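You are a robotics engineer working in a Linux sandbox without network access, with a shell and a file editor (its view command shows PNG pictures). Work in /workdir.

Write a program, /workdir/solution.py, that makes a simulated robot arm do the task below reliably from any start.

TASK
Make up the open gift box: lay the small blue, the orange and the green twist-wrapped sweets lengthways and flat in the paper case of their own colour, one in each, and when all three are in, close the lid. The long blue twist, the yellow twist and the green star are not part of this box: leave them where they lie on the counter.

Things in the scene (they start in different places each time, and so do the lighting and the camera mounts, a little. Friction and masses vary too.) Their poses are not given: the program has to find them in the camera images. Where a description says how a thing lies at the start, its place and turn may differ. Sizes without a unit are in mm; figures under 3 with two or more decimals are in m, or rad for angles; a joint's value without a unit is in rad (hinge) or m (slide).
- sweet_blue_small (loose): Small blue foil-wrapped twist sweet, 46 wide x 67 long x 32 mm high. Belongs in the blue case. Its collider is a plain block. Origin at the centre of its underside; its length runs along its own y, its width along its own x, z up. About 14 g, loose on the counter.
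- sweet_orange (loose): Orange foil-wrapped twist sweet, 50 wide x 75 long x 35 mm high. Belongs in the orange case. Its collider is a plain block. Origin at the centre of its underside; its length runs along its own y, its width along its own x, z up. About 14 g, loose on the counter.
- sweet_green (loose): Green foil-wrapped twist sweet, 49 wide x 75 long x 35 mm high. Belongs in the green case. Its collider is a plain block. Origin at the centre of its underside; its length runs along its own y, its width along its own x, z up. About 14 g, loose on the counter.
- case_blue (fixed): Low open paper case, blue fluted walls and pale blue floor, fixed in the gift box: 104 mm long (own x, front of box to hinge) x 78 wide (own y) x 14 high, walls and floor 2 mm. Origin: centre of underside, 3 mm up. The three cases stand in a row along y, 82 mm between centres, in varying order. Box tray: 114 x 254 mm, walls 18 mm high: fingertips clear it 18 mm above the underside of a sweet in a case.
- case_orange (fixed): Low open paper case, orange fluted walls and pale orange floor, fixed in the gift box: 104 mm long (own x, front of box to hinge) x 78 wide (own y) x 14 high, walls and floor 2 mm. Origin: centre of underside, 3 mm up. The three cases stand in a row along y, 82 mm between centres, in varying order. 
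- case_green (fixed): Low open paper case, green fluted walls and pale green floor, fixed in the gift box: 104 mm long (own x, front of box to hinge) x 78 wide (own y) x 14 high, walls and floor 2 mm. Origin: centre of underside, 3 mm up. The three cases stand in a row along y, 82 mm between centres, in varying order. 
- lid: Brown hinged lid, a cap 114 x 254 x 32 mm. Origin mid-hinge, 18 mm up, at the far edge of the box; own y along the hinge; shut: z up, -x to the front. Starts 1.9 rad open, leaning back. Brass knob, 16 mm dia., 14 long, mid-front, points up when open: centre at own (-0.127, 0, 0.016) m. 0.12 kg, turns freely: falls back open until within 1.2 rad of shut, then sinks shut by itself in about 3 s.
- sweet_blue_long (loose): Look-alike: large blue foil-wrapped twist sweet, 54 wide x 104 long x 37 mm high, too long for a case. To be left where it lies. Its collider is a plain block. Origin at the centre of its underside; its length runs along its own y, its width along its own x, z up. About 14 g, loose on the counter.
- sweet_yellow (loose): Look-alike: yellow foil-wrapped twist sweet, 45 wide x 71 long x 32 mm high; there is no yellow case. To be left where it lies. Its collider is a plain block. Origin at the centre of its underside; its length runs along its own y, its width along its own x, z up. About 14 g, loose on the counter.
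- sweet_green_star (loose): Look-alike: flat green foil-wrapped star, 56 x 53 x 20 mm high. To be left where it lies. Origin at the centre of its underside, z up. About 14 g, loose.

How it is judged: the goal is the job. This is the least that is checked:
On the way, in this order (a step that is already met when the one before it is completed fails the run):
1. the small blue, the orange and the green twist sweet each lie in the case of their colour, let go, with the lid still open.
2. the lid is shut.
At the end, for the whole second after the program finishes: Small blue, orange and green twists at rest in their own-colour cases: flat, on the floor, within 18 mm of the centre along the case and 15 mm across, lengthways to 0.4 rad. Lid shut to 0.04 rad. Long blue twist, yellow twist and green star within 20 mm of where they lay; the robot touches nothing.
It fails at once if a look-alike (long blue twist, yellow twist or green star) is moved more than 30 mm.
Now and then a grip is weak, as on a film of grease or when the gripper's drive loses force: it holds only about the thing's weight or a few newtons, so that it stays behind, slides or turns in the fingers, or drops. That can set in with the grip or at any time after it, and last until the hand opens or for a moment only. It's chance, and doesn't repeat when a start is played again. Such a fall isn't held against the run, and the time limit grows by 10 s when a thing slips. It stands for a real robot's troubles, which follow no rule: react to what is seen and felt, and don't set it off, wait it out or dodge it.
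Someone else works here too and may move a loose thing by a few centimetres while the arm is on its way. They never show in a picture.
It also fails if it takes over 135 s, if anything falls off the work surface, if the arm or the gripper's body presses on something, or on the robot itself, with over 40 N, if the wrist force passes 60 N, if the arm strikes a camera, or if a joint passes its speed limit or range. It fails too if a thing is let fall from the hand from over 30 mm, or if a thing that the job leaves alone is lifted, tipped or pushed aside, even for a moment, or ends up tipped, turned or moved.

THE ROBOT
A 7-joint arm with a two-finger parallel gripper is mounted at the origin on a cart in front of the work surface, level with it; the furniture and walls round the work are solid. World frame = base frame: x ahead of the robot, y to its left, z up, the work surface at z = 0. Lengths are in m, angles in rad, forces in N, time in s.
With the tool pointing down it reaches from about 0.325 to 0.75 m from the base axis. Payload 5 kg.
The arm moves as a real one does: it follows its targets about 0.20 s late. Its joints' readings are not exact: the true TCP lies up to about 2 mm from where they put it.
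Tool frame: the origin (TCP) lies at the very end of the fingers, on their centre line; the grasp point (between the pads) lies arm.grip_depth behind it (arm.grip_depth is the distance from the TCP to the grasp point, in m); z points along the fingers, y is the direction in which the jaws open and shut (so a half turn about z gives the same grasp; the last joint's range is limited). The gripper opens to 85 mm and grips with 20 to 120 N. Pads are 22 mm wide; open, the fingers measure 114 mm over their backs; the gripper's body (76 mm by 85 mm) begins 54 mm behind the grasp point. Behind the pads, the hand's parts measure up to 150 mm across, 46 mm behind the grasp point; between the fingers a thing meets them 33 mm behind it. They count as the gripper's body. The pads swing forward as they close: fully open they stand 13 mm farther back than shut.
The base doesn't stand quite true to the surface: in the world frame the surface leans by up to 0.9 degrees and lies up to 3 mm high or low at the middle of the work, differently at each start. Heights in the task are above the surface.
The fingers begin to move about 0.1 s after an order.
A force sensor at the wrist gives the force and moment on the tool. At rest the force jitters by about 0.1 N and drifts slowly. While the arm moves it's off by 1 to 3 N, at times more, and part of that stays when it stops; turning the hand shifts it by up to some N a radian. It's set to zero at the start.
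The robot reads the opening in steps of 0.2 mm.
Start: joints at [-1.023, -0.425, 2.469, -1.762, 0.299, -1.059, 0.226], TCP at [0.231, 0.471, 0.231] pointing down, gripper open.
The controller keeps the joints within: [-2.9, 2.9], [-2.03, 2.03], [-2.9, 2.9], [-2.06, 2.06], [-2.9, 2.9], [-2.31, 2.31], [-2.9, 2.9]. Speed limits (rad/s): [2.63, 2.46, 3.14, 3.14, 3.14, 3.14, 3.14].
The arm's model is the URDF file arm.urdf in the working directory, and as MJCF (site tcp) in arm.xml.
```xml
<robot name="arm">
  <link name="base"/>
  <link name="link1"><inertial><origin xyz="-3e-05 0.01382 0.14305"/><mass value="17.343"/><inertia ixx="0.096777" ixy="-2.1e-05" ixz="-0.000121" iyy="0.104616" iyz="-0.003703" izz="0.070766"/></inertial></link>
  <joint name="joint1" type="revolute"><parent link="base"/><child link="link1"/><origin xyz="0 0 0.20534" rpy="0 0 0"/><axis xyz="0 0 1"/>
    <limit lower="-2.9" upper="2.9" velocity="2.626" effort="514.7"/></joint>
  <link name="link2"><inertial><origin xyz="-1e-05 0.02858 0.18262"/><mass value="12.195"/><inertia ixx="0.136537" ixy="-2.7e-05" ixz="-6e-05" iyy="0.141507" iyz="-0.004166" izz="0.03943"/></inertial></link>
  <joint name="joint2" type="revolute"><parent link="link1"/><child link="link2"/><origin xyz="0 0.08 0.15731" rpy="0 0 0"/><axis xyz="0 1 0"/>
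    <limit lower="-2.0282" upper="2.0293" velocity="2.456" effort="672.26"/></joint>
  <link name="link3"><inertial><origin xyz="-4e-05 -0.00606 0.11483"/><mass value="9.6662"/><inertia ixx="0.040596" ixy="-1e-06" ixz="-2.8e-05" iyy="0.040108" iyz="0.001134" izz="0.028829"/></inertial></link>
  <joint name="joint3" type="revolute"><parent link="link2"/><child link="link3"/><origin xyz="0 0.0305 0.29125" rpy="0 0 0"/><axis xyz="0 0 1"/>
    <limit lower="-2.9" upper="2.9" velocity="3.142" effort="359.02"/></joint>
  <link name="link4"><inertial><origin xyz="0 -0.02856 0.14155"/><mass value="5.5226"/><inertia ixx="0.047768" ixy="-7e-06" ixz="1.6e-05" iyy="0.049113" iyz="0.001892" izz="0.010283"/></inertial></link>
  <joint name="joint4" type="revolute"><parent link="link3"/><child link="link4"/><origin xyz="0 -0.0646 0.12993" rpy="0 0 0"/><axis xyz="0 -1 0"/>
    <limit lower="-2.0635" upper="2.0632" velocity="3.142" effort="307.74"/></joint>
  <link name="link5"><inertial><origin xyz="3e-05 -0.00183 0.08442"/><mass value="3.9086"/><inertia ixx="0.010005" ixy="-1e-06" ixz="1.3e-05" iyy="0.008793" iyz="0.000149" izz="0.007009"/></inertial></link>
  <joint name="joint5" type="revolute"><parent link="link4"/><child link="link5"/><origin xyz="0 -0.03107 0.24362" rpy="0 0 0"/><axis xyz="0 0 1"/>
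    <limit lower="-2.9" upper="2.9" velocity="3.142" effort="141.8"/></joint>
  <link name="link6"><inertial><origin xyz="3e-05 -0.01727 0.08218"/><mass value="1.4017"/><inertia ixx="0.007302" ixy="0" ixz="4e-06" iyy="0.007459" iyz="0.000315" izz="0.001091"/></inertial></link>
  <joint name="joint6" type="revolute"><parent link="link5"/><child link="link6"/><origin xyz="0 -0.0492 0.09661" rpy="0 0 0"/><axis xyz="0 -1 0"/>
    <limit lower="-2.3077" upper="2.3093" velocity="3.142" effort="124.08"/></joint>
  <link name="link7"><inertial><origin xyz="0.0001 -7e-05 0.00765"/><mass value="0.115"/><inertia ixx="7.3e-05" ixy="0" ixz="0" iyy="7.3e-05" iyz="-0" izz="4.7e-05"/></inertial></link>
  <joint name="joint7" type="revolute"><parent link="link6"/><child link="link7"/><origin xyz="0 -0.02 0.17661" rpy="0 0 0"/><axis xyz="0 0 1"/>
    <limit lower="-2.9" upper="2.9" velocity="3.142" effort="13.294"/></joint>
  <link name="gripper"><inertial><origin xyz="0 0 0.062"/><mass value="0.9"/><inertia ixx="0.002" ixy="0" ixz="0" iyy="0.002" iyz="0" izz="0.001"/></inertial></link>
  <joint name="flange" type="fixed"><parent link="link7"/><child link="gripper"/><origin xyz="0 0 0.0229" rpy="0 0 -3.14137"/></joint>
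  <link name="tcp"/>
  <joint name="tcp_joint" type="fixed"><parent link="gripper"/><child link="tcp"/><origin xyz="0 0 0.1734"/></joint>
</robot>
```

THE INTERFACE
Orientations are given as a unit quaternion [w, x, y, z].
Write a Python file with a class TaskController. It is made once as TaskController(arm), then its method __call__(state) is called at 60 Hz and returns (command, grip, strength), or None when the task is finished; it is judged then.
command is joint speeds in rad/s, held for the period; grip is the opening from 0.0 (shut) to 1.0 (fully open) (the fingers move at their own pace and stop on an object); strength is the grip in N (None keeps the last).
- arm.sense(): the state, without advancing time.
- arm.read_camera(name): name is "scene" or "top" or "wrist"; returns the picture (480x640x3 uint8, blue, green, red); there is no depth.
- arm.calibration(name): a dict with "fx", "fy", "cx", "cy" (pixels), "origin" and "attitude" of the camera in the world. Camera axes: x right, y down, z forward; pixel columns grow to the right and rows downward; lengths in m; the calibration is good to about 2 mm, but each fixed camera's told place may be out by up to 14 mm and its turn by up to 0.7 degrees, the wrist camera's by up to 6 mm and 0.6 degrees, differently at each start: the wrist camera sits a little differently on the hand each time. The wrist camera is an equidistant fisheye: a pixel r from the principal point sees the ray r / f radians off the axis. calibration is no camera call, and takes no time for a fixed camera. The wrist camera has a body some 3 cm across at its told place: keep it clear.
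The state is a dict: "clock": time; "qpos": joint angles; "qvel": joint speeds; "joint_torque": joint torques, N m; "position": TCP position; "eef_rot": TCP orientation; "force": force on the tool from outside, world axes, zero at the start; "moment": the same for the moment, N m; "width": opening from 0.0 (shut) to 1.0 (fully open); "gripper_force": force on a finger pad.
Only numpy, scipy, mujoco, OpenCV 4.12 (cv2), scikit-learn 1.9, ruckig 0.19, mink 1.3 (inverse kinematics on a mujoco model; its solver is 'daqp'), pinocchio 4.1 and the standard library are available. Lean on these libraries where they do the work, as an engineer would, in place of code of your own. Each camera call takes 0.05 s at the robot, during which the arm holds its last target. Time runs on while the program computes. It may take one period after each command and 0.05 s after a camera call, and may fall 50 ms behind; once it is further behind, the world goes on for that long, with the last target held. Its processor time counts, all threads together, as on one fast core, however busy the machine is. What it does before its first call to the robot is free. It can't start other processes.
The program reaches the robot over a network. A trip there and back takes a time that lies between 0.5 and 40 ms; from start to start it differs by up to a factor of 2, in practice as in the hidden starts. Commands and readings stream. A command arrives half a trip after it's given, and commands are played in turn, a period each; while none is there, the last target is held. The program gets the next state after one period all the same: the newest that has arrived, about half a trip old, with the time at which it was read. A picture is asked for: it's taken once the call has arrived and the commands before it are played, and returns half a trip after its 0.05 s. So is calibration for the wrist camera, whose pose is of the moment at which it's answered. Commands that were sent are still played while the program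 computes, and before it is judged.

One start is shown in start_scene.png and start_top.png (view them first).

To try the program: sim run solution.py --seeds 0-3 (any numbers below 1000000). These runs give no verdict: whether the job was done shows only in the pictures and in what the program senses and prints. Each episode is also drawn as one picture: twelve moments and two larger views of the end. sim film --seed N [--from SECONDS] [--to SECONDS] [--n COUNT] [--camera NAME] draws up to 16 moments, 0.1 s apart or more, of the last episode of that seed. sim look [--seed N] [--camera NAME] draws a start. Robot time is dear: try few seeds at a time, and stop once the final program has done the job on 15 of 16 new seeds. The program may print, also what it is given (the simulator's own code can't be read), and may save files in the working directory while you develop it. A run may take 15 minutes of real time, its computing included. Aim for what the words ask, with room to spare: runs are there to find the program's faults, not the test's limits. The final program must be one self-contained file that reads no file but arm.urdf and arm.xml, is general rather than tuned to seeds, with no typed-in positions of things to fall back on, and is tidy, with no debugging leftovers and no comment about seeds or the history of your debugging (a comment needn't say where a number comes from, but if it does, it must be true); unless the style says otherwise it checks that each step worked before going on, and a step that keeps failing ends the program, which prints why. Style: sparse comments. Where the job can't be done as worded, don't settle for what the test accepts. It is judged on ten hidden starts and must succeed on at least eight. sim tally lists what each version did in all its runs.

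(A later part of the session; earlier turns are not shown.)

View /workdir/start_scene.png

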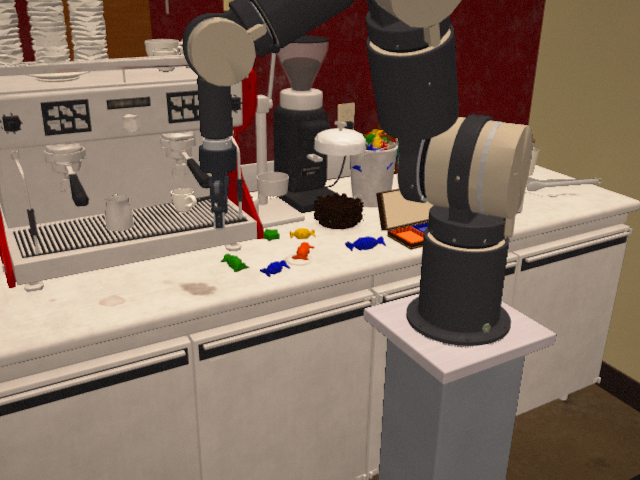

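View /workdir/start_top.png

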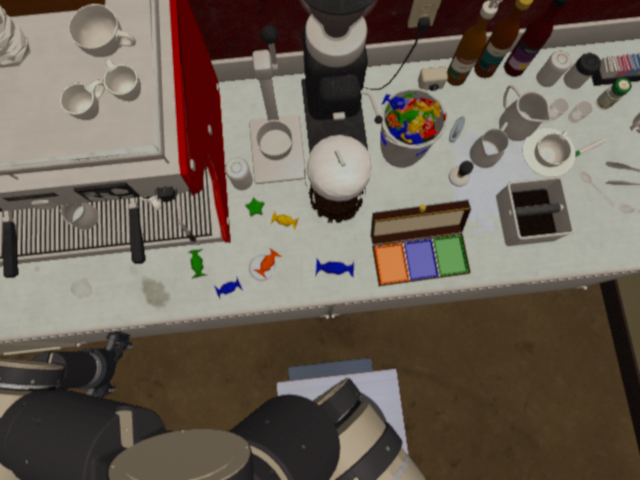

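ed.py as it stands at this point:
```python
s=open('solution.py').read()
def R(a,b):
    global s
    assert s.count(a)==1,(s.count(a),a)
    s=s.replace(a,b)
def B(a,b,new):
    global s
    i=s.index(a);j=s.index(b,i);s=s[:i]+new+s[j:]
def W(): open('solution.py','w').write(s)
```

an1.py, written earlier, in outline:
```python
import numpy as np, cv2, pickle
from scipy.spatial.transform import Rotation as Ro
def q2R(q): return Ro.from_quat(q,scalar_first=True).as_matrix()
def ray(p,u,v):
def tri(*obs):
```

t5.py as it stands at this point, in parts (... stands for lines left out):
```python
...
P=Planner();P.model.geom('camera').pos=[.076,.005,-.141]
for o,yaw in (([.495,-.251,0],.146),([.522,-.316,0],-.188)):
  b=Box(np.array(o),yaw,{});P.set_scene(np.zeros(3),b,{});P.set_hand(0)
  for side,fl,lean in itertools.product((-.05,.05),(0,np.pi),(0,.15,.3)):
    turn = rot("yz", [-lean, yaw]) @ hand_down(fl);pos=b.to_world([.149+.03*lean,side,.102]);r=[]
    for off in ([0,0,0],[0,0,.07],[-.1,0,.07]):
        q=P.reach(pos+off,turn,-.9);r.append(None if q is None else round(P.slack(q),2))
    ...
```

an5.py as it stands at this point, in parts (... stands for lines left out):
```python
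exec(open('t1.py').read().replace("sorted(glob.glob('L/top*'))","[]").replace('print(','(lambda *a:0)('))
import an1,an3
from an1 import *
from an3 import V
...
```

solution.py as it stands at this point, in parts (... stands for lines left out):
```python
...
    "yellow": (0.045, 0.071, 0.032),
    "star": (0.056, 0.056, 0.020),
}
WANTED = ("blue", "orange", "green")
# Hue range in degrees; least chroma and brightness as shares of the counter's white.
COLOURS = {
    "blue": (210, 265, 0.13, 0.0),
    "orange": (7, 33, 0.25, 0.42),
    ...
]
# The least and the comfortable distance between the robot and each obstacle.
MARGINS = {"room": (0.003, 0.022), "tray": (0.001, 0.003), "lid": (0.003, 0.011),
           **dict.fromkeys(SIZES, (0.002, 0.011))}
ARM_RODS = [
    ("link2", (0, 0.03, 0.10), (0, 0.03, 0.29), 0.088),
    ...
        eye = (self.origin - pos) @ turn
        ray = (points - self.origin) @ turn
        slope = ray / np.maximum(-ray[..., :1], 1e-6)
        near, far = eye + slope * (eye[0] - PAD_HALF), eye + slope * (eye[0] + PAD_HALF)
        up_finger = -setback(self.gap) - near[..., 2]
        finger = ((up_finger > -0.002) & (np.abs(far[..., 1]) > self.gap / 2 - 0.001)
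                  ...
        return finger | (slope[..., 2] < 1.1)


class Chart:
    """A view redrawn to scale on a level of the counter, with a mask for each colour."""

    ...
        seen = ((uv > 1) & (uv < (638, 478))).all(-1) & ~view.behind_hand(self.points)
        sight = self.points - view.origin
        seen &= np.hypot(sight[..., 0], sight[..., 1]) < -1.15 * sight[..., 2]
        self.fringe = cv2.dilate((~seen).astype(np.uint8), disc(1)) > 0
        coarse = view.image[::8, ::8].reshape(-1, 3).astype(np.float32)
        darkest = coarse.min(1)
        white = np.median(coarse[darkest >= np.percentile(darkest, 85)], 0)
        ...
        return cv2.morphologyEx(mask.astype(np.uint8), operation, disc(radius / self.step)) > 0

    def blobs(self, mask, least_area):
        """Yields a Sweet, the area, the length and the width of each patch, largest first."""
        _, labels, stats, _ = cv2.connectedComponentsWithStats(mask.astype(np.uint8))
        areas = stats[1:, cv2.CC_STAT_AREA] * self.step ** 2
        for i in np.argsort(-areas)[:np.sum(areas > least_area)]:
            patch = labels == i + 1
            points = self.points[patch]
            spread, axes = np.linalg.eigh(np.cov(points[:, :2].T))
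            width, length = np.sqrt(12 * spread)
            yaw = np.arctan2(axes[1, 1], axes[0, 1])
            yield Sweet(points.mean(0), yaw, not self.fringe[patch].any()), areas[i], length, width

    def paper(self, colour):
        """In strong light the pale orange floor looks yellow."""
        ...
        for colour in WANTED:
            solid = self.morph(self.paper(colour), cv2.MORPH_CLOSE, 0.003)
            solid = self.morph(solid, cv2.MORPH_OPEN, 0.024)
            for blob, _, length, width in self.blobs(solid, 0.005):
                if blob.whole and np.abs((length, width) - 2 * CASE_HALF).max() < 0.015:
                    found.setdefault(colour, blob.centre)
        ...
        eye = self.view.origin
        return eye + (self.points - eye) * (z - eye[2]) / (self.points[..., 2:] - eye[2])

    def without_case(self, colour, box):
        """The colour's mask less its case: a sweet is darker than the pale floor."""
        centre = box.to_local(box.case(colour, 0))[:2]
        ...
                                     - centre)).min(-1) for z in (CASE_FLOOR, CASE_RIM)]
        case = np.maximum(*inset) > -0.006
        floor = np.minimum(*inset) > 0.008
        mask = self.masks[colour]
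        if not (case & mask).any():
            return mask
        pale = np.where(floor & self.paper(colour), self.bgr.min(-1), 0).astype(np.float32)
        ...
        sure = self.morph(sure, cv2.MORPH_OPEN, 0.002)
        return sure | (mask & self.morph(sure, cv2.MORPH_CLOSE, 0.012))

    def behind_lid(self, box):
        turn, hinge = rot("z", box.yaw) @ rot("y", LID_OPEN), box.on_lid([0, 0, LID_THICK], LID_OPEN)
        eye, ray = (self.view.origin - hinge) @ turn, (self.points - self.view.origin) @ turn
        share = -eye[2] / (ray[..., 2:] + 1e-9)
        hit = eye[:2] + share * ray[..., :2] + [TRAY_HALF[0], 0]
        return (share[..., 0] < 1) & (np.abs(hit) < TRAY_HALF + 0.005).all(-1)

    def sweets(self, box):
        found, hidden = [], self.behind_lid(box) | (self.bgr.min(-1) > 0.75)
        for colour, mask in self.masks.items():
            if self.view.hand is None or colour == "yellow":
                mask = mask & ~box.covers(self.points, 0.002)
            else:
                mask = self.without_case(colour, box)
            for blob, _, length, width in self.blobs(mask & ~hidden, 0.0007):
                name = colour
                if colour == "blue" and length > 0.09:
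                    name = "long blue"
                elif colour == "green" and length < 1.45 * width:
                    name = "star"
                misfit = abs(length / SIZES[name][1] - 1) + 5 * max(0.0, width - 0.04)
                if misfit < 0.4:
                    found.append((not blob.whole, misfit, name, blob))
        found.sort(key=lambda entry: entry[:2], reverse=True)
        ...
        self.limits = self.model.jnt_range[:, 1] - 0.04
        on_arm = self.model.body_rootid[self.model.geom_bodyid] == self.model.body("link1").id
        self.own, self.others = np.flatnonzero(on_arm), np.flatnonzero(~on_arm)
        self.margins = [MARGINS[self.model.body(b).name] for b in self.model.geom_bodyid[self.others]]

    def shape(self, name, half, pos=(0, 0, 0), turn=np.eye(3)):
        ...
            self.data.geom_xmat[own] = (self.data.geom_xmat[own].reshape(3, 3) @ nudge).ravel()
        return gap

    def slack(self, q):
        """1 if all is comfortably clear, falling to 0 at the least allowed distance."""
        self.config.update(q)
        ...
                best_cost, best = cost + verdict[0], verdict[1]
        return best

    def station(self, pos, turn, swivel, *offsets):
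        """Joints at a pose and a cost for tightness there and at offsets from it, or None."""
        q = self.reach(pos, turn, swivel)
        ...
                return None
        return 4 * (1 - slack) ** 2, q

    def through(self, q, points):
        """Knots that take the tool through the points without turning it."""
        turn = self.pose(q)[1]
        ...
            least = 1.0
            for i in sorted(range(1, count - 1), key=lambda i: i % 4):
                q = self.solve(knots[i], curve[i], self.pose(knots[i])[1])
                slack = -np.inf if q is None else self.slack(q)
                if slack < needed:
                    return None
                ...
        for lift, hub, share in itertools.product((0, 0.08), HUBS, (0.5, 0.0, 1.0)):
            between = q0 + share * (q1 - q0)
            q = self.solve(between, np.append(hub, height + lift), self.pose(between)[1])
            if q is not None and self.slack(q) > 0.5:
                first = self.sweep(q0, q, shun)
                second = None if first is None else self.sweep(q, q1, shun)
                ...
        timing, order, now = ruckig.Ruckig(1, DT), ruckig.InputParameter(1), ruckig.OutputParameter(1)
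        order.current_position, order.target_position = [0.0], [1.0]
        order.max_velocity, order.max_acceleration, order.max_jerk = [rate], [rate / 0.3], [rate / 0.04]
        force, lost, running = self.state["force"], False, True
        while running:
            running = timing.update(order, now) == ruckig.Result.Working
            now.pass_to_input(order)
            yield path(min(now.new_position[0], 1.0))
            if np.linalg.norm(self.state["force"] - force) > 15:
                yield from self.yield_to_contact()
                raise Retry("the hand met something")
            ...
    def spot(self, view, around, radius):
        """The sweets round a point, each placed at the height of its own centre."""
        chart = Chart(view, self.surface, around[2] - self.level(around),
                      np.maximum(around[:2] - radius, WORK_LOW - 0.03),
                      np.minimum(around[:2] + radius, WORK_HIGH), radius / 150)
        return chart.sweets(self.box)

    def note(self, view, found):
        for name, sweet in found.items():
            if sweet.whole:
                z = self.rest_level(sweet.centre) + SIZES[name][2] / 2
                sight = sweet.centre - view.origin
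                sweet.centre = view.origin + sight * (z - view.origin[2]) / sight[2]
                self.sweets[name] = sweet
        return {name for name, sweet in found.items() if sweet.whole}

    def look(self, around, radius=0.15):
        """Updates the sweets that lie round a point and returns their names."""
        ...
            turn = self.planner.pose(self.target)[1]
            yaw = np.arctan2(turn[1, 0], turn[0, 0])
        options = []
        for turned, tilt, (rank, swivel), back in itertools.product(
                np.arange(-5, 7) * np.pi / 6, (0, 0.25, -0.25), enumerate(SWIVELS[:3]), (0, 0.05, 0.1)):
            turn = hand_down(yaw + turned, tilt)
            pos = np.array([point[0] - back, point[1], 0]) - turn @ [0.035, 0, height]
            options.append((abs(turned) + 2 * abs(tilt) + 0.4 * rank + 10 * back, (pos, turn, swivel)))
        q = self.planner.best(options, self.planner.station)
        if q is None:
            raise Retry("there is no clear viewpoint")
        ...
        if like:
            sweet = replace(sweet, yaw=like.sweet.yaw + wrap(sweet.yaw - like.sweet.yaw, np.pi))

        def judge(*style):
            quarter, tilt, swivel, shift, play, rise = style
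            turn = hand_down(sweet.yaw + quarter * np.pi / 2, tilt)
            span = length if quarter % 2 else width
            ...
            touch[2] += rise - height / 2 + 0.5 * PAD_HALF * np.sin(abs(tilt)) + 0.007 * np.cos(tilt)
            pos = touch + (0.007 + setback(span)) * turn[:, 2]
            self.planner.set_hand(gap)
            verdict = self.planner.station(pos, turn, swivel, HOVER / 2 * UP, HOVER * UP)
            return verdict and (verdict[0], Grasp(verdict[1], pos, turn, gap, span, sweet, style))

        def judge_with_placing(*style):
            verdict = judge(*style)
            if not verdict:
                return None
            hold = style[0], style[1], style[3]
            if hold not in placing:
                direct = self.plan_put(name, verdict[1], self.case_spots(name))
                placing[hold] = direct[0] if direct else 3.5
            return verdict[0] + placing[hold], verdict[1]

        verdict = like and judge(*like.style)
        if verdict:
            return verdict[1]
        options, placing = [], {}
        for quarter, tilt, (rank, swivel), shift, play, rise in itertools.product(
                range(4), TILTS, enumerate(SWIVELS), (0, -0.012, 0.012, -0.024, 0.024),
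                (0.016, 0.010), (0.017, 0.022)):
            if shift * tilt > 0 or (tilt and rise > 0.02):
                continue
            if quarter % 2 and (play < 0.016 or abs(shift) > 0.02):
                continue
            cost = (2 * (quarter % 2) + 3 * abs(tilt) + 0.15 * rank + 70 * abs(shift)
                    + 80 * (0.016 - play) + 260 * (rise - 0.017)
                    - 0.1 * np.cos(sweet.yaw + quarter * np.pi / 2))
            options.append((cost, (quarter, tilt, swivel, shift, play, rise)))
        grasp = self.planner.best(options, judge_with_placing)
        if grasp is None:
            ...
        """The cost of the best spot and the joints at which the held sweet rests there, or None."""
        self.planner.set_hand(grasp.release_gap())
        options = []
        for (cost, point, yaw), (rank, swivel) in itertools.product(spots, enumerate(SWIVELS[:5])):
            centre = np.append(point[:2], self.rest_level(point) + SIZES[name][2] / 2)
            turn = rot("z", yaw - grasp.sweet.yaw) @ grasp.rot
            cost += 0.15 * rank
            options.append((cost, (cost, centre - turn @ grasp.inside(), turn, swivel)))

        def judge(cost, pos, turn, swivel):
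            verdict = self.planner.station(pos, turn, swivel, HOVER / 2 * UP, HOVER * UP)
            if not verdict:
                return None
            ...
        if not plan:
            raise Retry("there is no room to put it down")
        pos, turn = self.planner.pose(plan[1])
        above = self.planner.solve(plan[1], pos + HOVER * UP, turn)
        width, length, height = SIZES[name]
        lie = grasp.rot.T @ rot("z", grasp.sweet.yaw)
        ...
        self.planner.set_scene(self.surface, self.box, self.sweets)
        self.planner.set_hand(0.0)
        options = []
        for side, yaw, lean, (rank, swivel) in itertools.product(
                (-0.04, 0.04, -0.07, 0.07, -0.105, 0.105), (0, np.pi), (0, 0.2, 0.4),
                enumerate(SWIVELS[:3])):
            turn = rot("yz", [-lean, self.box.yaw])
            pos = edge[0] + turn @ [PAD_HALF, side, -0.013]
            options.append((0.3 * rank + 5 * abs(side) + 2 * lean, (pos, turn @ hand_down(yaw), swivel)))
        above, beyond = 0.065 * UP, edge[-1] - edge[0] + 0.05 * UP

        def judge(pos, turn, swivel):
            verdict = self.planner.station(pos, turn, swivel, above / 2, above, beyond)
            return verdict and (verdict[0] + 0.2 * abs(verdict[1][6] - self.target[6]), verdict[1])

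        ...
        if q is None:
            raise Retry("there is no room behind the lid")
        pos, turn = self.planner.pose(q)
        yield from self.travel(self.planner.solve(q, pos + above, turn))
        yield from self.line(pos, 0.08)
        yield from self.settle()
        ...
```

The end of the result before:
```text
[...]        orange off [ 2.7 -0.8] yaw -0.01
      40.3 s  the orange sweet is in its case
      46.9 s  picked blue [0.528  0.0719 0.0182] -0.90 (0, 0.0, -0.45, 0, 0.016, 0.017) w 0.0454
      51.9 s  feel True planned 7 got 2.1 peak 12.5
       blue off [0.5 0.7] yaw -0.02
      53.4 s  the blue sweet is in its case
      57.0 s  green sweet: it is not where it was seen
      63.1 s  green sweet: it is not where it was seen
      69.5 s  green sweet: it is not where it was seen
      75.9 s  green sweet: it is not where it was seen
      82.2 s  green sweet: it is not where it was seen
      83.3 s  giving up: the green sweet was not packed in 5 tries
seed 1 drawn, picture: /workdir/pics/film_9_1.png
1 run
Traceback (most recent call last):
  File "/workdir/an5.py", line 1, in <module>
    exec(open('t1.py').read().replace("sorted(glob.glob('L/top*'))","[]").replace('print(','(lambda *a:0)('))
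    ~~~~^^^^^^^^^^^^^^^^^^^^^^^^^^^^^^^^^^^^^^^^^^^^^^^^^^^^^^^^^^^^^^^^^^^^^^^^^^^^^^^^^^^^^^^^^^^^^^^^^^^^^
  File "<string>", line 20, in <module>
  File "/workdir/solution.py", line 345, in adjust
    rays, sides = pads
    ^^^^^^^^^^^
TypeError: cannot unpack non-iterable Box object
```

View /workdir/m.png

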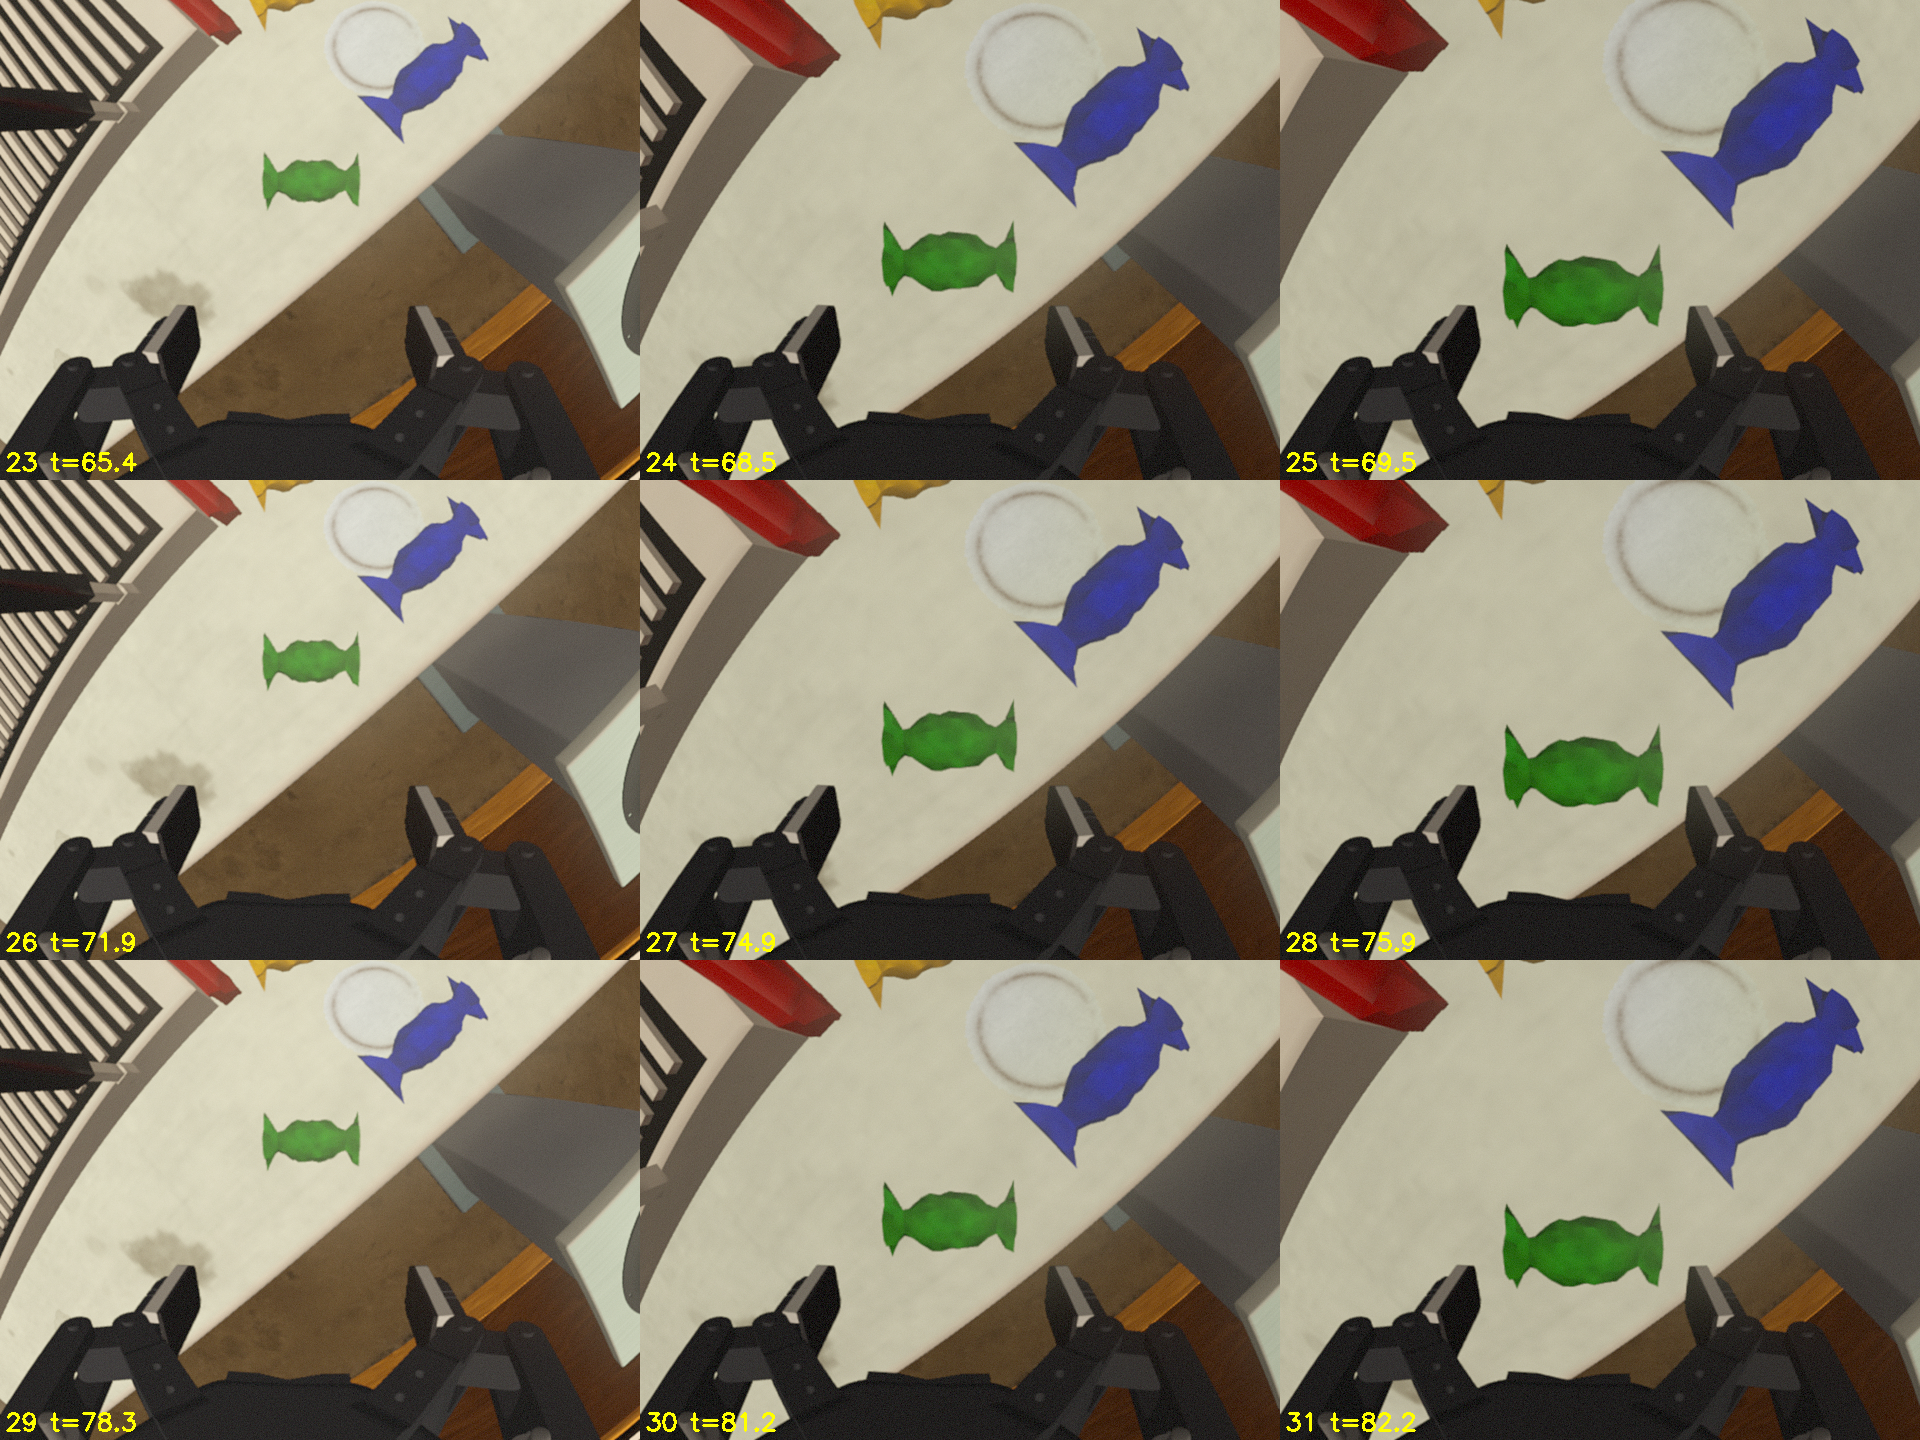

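```bash
cd /workdir; cat > t7.py <<'E'
from solution import *
import pickle,sys
np.set_printoptions(precision=3,suppress=True,linewidth=150)
D=pickle.load(open(sys.argv[1],'rb'));box=Box(**D['box']);out=[]
for i in eval(sys.argv[2]):
    t,im,hand,gap=D['views'][i];v=View(im,D['lens'],hand,gap).mounted(D['mount'])
    a=hand[0]+hand[1][:,2]*(hand[0][2]-.02)/-hand[1][2,2];a[2]=.02
    h=float(sys.argv[3]) if len(sys.argv)>3 else .017
    ch=Chart(v,D['surface'],h,a[:2]-.15,a[:2]+.15,.001);o=(ch.bgr*200).clip(0,255).astype('u1');o[ch.fringe]//=2
    for c in ch.masks:
        m=ch.masks[c] if c=='yellow' else ch.without_case(c,box)
        print(i,c,[(round(A*1e6),round(l*1e3),round(w*1e3),b.whole) for b,A,l,w in ch.blobs(m,.0004)])
        cv2.drawContours(o,cv2.findContours(m.astype('u1'),cv2.RETR_LIST,1)[0],-1,(255,0,255))
    print({k:(s.centre,round(s.yaw,2),s.whole) for k,s in ch.sweets(box).items()})
    out.append(np.vstack([im,cv2.resize(o[::-1,::-1],(640,640))]))
cv2.imwrite('m.png',np.hstack(out))
E
python -c "
import pickle,numpy as np,glob
np.set_printoptions(precision=4,suppress=True,linewidth=150)
D=pickle.load(open(glob.glob('d/r_0.2574*')[0],'rb'));L=D['log']
print(L[(L[:,0]>15)&(L[:,0]<16.8)][::4,[0,3,4,5,6,7,8]]);print([(i,round(v[0],1)) for i,v in enumerate(D['views'])])"; python t7.py d/r_0.2574* '(11,24,25)'
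```

View /workdir/m.png

```text
[[15.0083  0.0361 -0.2465 -0.4861  0.5079  0.0659  0.    ]
 [15.075   0.0338 -0.0124 -0.0451  0.4549  0.0659  0.    ]
 [15.1417  0.0308 -0.2784 -0.3681  0.4475  0.0659  0.    ]
 [15.2083  0.0272 -0.5749 -0.3742 -0.4884  0.0659  0.    ]
 [15.275   0.0237 -0.5845  0.5541 -0.4185  0.0659  0.    ]
 [15.3417  0.0206 -0.1861 -0.3589 -0.566   0.0659  0.    ]
 [15.4083  0.0183  0.0112 -0.1393  0.0791  0.0659  0.    ]
 [15.475   0.0168 -0.2284 -0.3521  0.0864  0.0659  0.    ]
 [15.5417  0.0161 -0.3116 -0.0961 -0.0891  0.0659  0.    ]
 [15.6083  0.016  -0.3065 -0.0545 -0.1414  0.0659  0.    ]
 [15.675   0.016  -0.4351 -0.0893  0.0476  0.0659  0.    ]
 [15.7417  0.0161 -0.3605  0.1325 -0.3407  0.0637  0.    ]
 [15.8083  0.0161 -0.2598  0.1551 -0.1088  0.0542  0.    ]
 [15.875   0.0161 -2.7576 -0.4326 19.7838  0.049  19.7688]
 [15.9417  0.0162 -2.2561 -1.1357 13.9194  0.049  19.0021]
 [16.0083  0.0161 -2.4117 -1.2472 13.6387  0.049  18.9884]
 [16.075   0.0161 -2.3241 -1.0873 13.5402  0.049  18.9947]
 [16.1417  0.0162 -2.4143 -1.1226 13.4883  0.049  18.9939]
 [16.2083  0.0162 -1.5989 -1.4034  7.6444  0.049  19.3533]
 [16.275   0.0164 -0.3252  0.4317 -0.5002  0.049  20.7571]
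 [16.3417  0.0177 -0.4757 -0.0692 -0.4672  0.049  20.7621]
 [16.4083  0.0203 -0.2578 -0.1335 -0.7823  0.049  20.7662]
 [16.475   0.0247 -0.8146  0.0049 -1.2622  0.049  20.7694]
 [16.5417  0.0309 -1.3946 -0.7351 -0.2142  0.049  20.7714]
 [16.6083  0.0357  0.1409 -0.1679  0.7788  0.049  20.7634]
 [16.675   0.0356 -0.1356  0.4076  0.7751  0.049  20.7527]
 [16.7417  0.0319  0.029   0.9698  0.4165  0.049  20.7568]]
[(0, 3.9), (1, 5.4), (2, 7.1), (3, 8.7), (4, 10.3), (5, 12.7), (6, 13.8), (7, 22.9), (8, 24.4), (9, 25.4), (10, 30.4), (11, 35.9), (12, 37.5), (13, 38.6), (14, 40.3), (15, 42.6), (16, 43.7), (17, 49.5), (18, 53.4), (19, 57.0), (20, 59.1), (21, 62.1), (22, 63.1), (23, 65.4), (24, 68.5), (25, 69.5), (26, 71.9), (27, 74.9), (28, 75.9), (29, 78.3), (30, 81.2), (31, 82.2)]
11 blue []
11 orange [(3808, 114, 40, True)]
11 green []
11 yellow [(966, 242, 4, True)]
{}
24 blue [(2497, 78, 34, True)]
24 orange [(1395, 60, 23, False)]
24 green [(2193, 76, 31, True)]
24 yellow [(523, 42, 19, False)]
{'orange': (array([0.277, 0.221, 0.021]), np.float64(1.53), False), 'blue': (array([0.416, 0.172, 0.021]), np.float64(1.58), True), 'green': (array([0.416, 0.284, 0.022]), np.float64(0.81), True)}
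25 blue [(2627, 80, 35, True)]
25 orange [(1187, 47, 25, False)]
25 green [(2308, 76, 32, False)]
25 yellow []
{'orange': (array([0.304, 0.218, 0.021]), np.float64(1.34), False), 'green': (array([0.417, 0.286, 0.022]), np.float64(0.82), False), 'blue': (array([0.416, 0.172, 0.021]), np.float64(1.57), True)}
```

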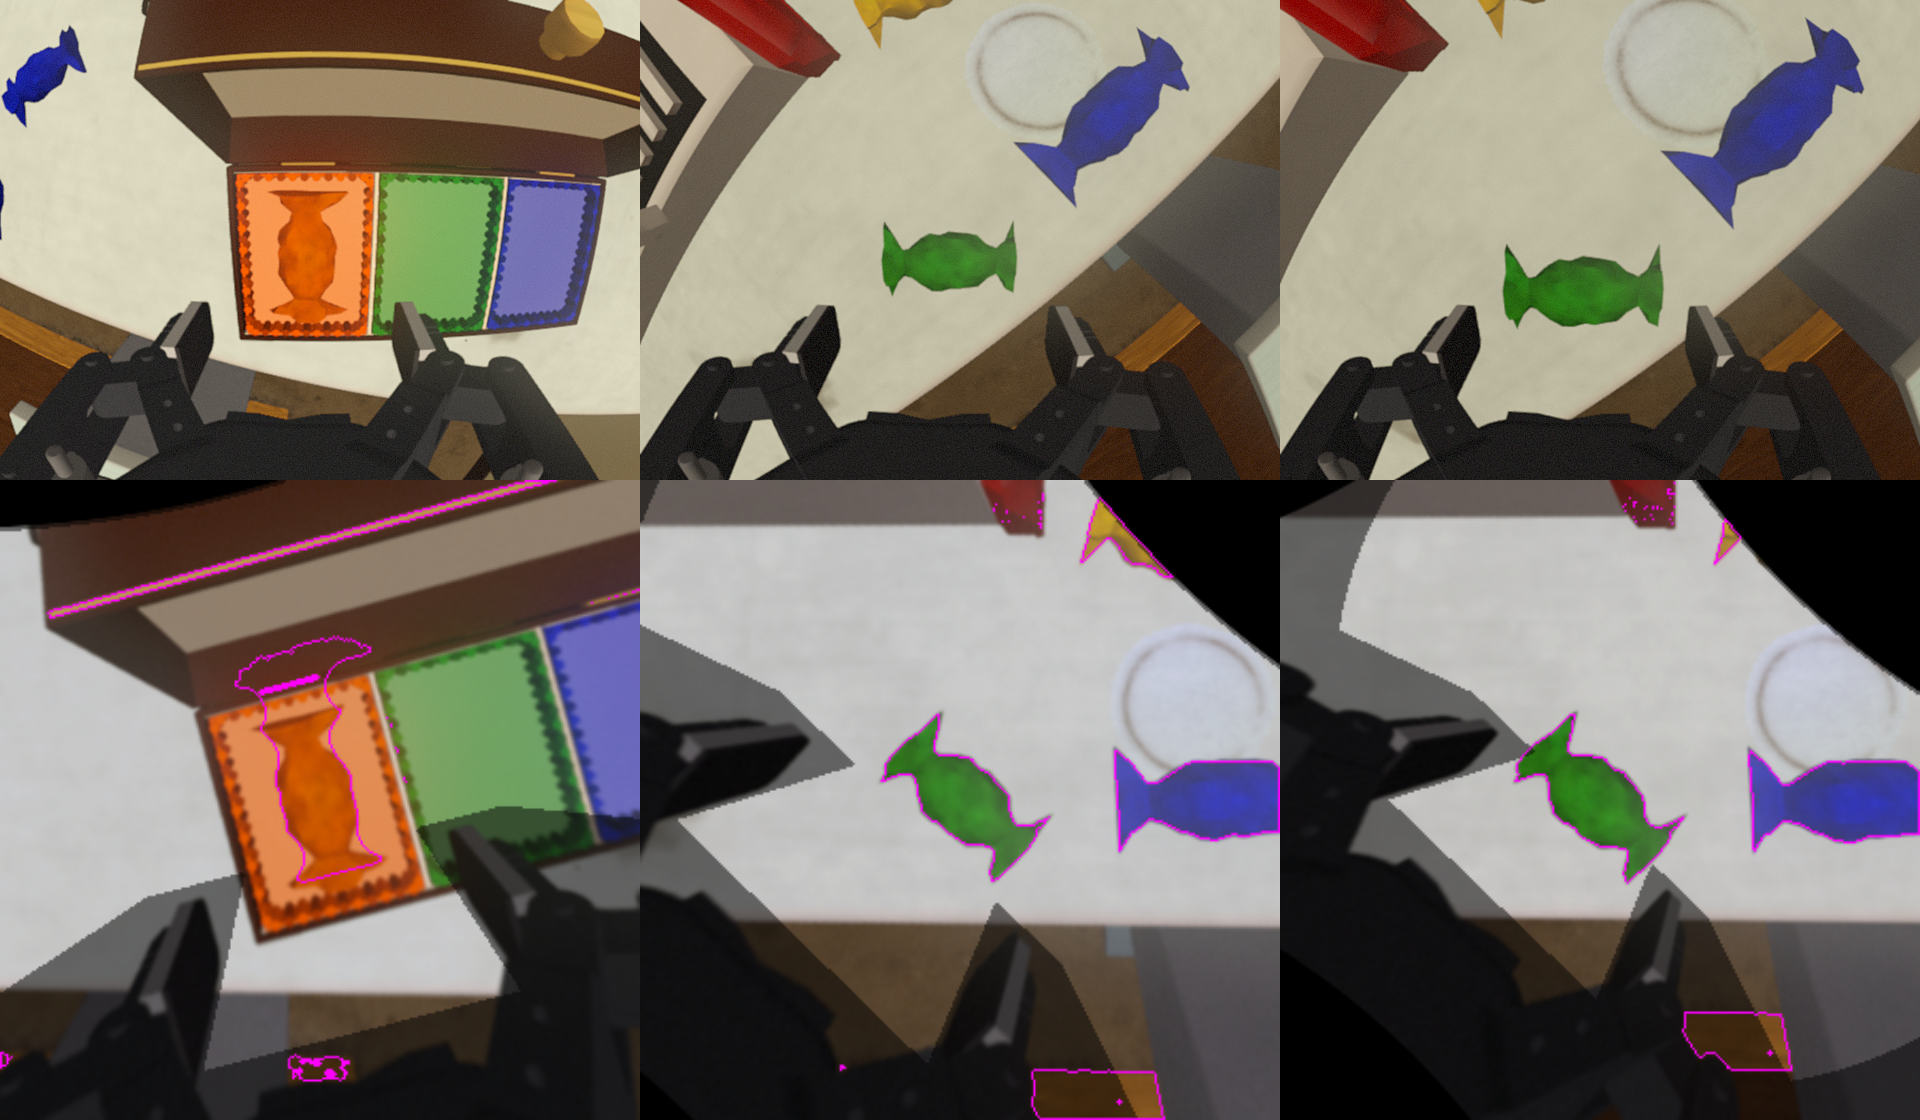

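```bash
cd /workdir; python - <<'E'
from ed import *
B('''        near, far = eye + slope''','''class Chart''','''        hidden = slope[..., 2] < 1.1
        for x in (-PAD_HALF, 0.0, PAD_HALF):
            cross = eye + slope * (eye[0] - x)
            up, out = -setback(self.gap) - cross[..., 2], np.abs(cross[..., 1]) - self.gap / 2
            hidden |= (up > -0.001) & (out > -0.001) & (out < 0.012 + up)
        return hidden


''')
R('''        self.fringe = cv2.dilate((~seen).astype(np.uint8), disc(1)) > 0
''','''        self.fringe = cv2.erode(seen.astype(np.uint8), disc(1), borderValue=0) == 0
''')
R('''            yield Sweet(points.mean(0), yaw, not self.fringe[patch].any()), areas[i], length, width
''','''            whole = self.fringe[patch].sum() * self.step < 0.008
            yield Sweet(points.mean(0), yaw, whole), length, width
''')
R('"""Yields a Sweet, the area, the length and the width of each patch, largest first."""','"""Yields a Sweet, the length and the width of each patch."""')
R("for i in np.argsort(-areas)[:np.sum(areas > least_area)]:","for i in np.flatnonzero(areas > least_area):")
R("for blob, _, length, width in self.blobs(solid","for blob, length, width in self.blobs(solid")
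R("def without_case(self, colour, box):","def without_case(self, mask, colour, box):")
R('''        mask = self.masks[colour]
        if not (case''','''        if not (case''')
B('    def behind_lid(','''                name = colour''','''    def behind_lid(self, box):
        turn, hinge = rot("yz", [LID_OPEN, box.yaw]), box.on_lid(np.zeros(3), 0)
        eye, ray = (self.view.origin - hinge) @ turn, (self.points - self.view.origin) @ turn
        hidden = np.zeros(self.fringe.shape, bool)
        for depth in (0.0, LID_THICK):
            share = (depth - eye[2]) / (ray[..., 2:] + 1e-9)
            hit = eye[:2] + share * ray[..., :2] + [TRAY_HALF[0], 0]
            hidden |= (share[..., 0] > 0) & (np.abs(hit) < TRAY_HALF + 0.003).all(-1)
        return hidden

    def sweets(self, box):
        found, hidden = [], self.behind_lid(box) | (self.bgr.min(-1) > 0.75)
        for colour, mask in self.masks.items():
            if self.view.hand is None or colour == "yellow":
                mask = mask & ~hidden & ~box.covers(self.points, 0.002)
            else:
                mask = self.without_case(mask & ~hidden, colour, box)
            for blob, length, width in self.blobs(mask, 0.0007):
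''')
R("if misfit < 0.4:","if misfit < 0.4 and blob.centre[0] > WORK_LOW[0] + 0.025:")
R("WORK_LOW - 0.03)","WORK_LOW)")
R('''        for name, sweet in found.items():
            if sweet.whole:
                z = self.rest_level(sweet.centre) + SIZES[name][2] / 2
                sight = sweet.centre - view.origin
                sweet.centre = view.origin + sight * (z - view.origin[2]) / sight[2]
                self.sweets[name] = sweet
        return {name for name, sweet in found.items() if sweet.whole}
''','''        """Records the sweets that were wholly in sight and returns their names."""
        found = {name: sweet for name, sweet in found.items() if sweet.whole}
        for name, twin in TWINS.items():
            # Part of a look-alike, seen through glare, must not pass for the wanted sweet.
            if name in found and name in self.sweets and twin in self.sweets and twin not in found:
                away = [np.hypot(*(found[name].centre - self.sweets[n].centre)[:2]) for n in (twin, name)]
                if away[0] < min(0.025, away[1]):
                    del found[name]
        for name, sweet in found.items():
            z = self.rest_level(sweet.centre) + SIZES[name][2] / 2
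            sight = sweet.centre - view.origin
            self.sweets[name] = Sweet(view.origin + sight * (z - view.origin[2]) / sight[2], sweet.yaw)
        return set(found)
''')
R('''WANTED = ("blue", "orange", "green")
''','''WANTED = ("blue", "orange", "green")
TWINS = {"blue": "long blue", "orange": "yellow", "green": "star"}
''')
R('''force, lost, running = self.state["force"], False, True''','''limit, lost, running = np.linalg.norm(self.state["force"]) + 12, False, True''')
R('''np.linalg.norm(self.state["force"] - force) > 15''','''np.linalg.norm(self.state["force"]) > limit''')
R("(0.002, 0.011))}","(0.002, 0.008))}")
# planner: swivel chosen inside station
B('    def slack(self','    def pose(','''    def slacks(self, q):
        """For the hand and the arm: 1 if comfortably clear, 0 at the least allowed distance."""
        self.config.update(q)
        pos, bound = self.data.geom_xpos, self.model.geom_rbound
        apart = np.linalg.norm(pos[self.own, None] - pos[self.others], axis=-1)
        least = np.ones(2)
        for i, j in np.argwhere(apart - bound[self.own, None] - bound[self.others] < 0.025):
            (low, high), part = self.margins[j], self.parts[i]
            slack = (self.distance(self.own[i], self.others[j]) - low) / (high - low)
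            least[part] = min(least[part], slack)
        return least

    def slack(self, q):
        return -np.inf if q is None else self.slacks(q).min()

''')
R('''        self.margins =''','''        self.parts = (self.model.geom_bodyid[self.own] < self.model.body("link6").id).astype(int)
        self.margins =''')
B('    def station(','    def through(','''    def station(self, pos, turn, offsets=(), swivels=SWIVELS):
        """A cost and joints for a pose that is also clear at the offsets from it, or None."""
        verdicts = []
        for rank, swivel in enumerate(swivels):
            q, slacks = self.reach(pos, turn, swivel), np.ones(2)
            for offset in (0.0, *offsets):
                there = None if q is None else self.solve(q, pos + offset, turn)
                slacks = np.minimum(slacks, (1, -1) if there is None else self.slacks(there))
                if slacks.min() < 0:
                    break
            else:
                verdicts.append((4 * (1 - slacks.min()) ** 2 + 0.15 * rank, q))
            if slacks[0] < 0 or slacks[1] >= min(slacks[0], 0.85):
                break
        return min(verdicts, key=lambda verdict: verdict[0], default=None)

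''')
R("slack = -np.inf if q is None else self.slack(q)","slack = self.slack(q)")
R("if q is not None and self.slack(q) > 0.5","if self.slack(q) > 0.5")
B('''        for turned, tilt, (rank''','''        q = self.planner.best(options, self.planner.station)''','''        for turned, tilt, back in itertools.product(np.arange(-5, 7) * np.pi / 6, TILTS[:5], (0, 0.05, 0.1)):
            turn = hand_down(yaw + turned, tilt)
            pos = np.array([point[0] - back, point[1], 0]) - turn @ [0.035, 0, height]
            options.append((abs(turned) + 2 * abs(tilt) + 10 * back, (pos, turn, (), SWIVELS[:3])))
''')
R('''        def judge(*style):
            quarter, tilt, swivel, shift, play, rise = style''','''        def judge(*style, swivels=SWIVELS):
            quarter, tilt, shift, play, rise = style''')
R("self.planner.station(pos, turn, swivel, HOVER / 2 * UP, HOVER * UP)\n            return verdict and (verdict[0], Grasp","self.planner.station(pos, turn, LIFTS, swivels)\n            return verdict and (verdict[0], Grasp")
R("hold = style[0], style[1], style[3]","hold = style[:3]")
R("like and judge(*like.style)","like and judge(*like.style, swivels=like.q[2:3])")
R('''tilt, (rank, swivel), shift, play, rise in itertools.product(
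                range(4), TILTS, enumerate(SWIVELS), (0, -0.012, 0.012, -0.024, 0.024),
                (0.016, 0.010), (0.017, 0.022)):''','''tilt, shift, play, rise in itertools.product(
                range(4), TILTS, (0, -0.012, 0.012, -0.024, 0.024), (0.016, 0.011), (0.017, 0.022)):''')
R("(2 * (quarter % 2) + 3 * abs(tilt) + 0.15 * rank + 70","(2.5 * (quarter % 2) + 3 * abs(tilt) + 70")
R("(quarter, tilt, swivel, shift, play, rise)))","(quarter, tilt, shift, play, rise)))")
R("for (cost, point, yaw), (rank, swivel) in itertools.product(spots, enumerate(SWIVELS[:5])):","for cost, point, yaw in spots:")
R('''            cost += 0.15 * rank
            options.append((cost, (cost, centre - turn @ grasp.inside(), turn, swivel)))

        def judge(cost, pos, turn, swivel):
            verdict = self.planner.station(pos, turn, swivel, HOVER / 2 * UP, HOVER * UP)''','''            options.append((cost, (cost, centre - turn @ grasp.inside(), turn)))

        def judge(cost, pos, turn):
            verdict = self.planner.station(pos, turn, LIFTS, SWIVELS[:5])''')
R('''lean, (rank, swivel) in itertools.product(
                (-0.04, 0.04, -0.07, 0.07, -0.105, 0.105), (0, np.pi), (0, 0.2, 0.4),
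                enumerate(SWIVELS[:3])):''','''lean in itertools.product(
                (-0.04, 0.04, -0.07, 0.07, -0.105, 0.105), (0, np.pi), (0, 0.2, 0.4)):''')
R("(0.3 * rank + 5 * abs(side) + 2 * lean, (pos, turn @ hand_down(yaw), swivel))","(5 * abs(side) + 2 * lean, (pos, turn @ hand_down(yaw)))")
R('''        above, beyond = 0.065 * UP, edge[-1] - edge[0] + 0.05 * UP

        def judge(pos, turn, swivel):
            verdict = self.planner.station(pos, turn, swivel, above / 2, above, beyond)''','''        beyond = edge[-1] - edge[0] + 0.05 * UP

        def judge(pos, turn):
            verdict = self.planner.station(pos, turn, (*LIFTS, beyond), SWIVELS[:3])''')
R("pos + above, turn","pos + HOVER * UP, turn")
R("TRIES = 5","LIFTS = (HOVER / 2 * UP, HOVER * UP)\nTRIES = 5")
W()
s=open('t7.py').read()
s=s.replace("ch.without_case(c,box)","ch.without_case(ch.masks[c]&~ch.behind_lid(box),c,box)").replace("(round(A*1e6),","(").replace("b,A,l,w","b,l,w");open('t7.py','w').write(s)
s=open('an5.py').read()
s="from solution import *\nimport pickle,glob\nD=pickle.load(open(glob.glob('d/r_0.2514*')[0],'rb'));m=D['mount'];s=D['surface']\n"+s[s.index('import an1'):];open('an5.py','w').write(s)
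E
python an5.py | tail -1; python t7.py d/r_0.2574* '(11,17,25)';OMP_NUM_THREADS=1 OPENBLAS_NUM_THREADS=1 python t2.py | grep -v "0.017)"
```

View /workdir/m.png

```text
tamper [ 0.6626 -0.417   0.074 ] [ 0.6647 -0.4187  0.0714] base [ 0.6553 -0.4147  0.01  ]
11 blue []
11 orange [(78, 33, np.True_)]
11 green []
11 yellow [(242, 4, np.False_)]
{'orange': (array([ 0.452, -0.135,  0.017]), np.float64(-2.88), np.True_)}
17 blue [(115, 42, np.True_)]
17 orange [(54, 15, np.False_)]
17 green []
17 yellow [(201, 4, np.True_)]
{'long blue': (array([ 0.461, -0.298,  0.015]), np.float64(-2.9), np.True_)}
25 blue [(80, 35, np.False_)]
25 orange [(47, 25, np.False_)]
25 green [(76, 32, np.True_)]
25 yellow []
{'blue': (array([0.416, 0.172, 0.021]), np.float64(1.57), np.False_), 'green': (array([0.417, 0.286, 0.022]), np.float64(0.82), np.True_)}
118 0.5 FAIL grasp orange [0.598 0.209] -0.64 there is no room for the hand
144 0.9 FAIL lid there is no room behind the lid Box(origin=array([ 0.507, -0.298, -0.   ]), yaw=np.float64(-0.25741418895134843), slots={'green': -1, 'orange': 0, 'blue': 1})
145 0.9 FAIL lid there is no room behind the lid Box(origin=array([ 0.522, -0.316, -0.   ]), yaw=np.float64(-0.18782418872530862), slots={'green': -1, 'blue': 0, 'orange': 1})
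0.4802940995000001 1.2078086300000006
```

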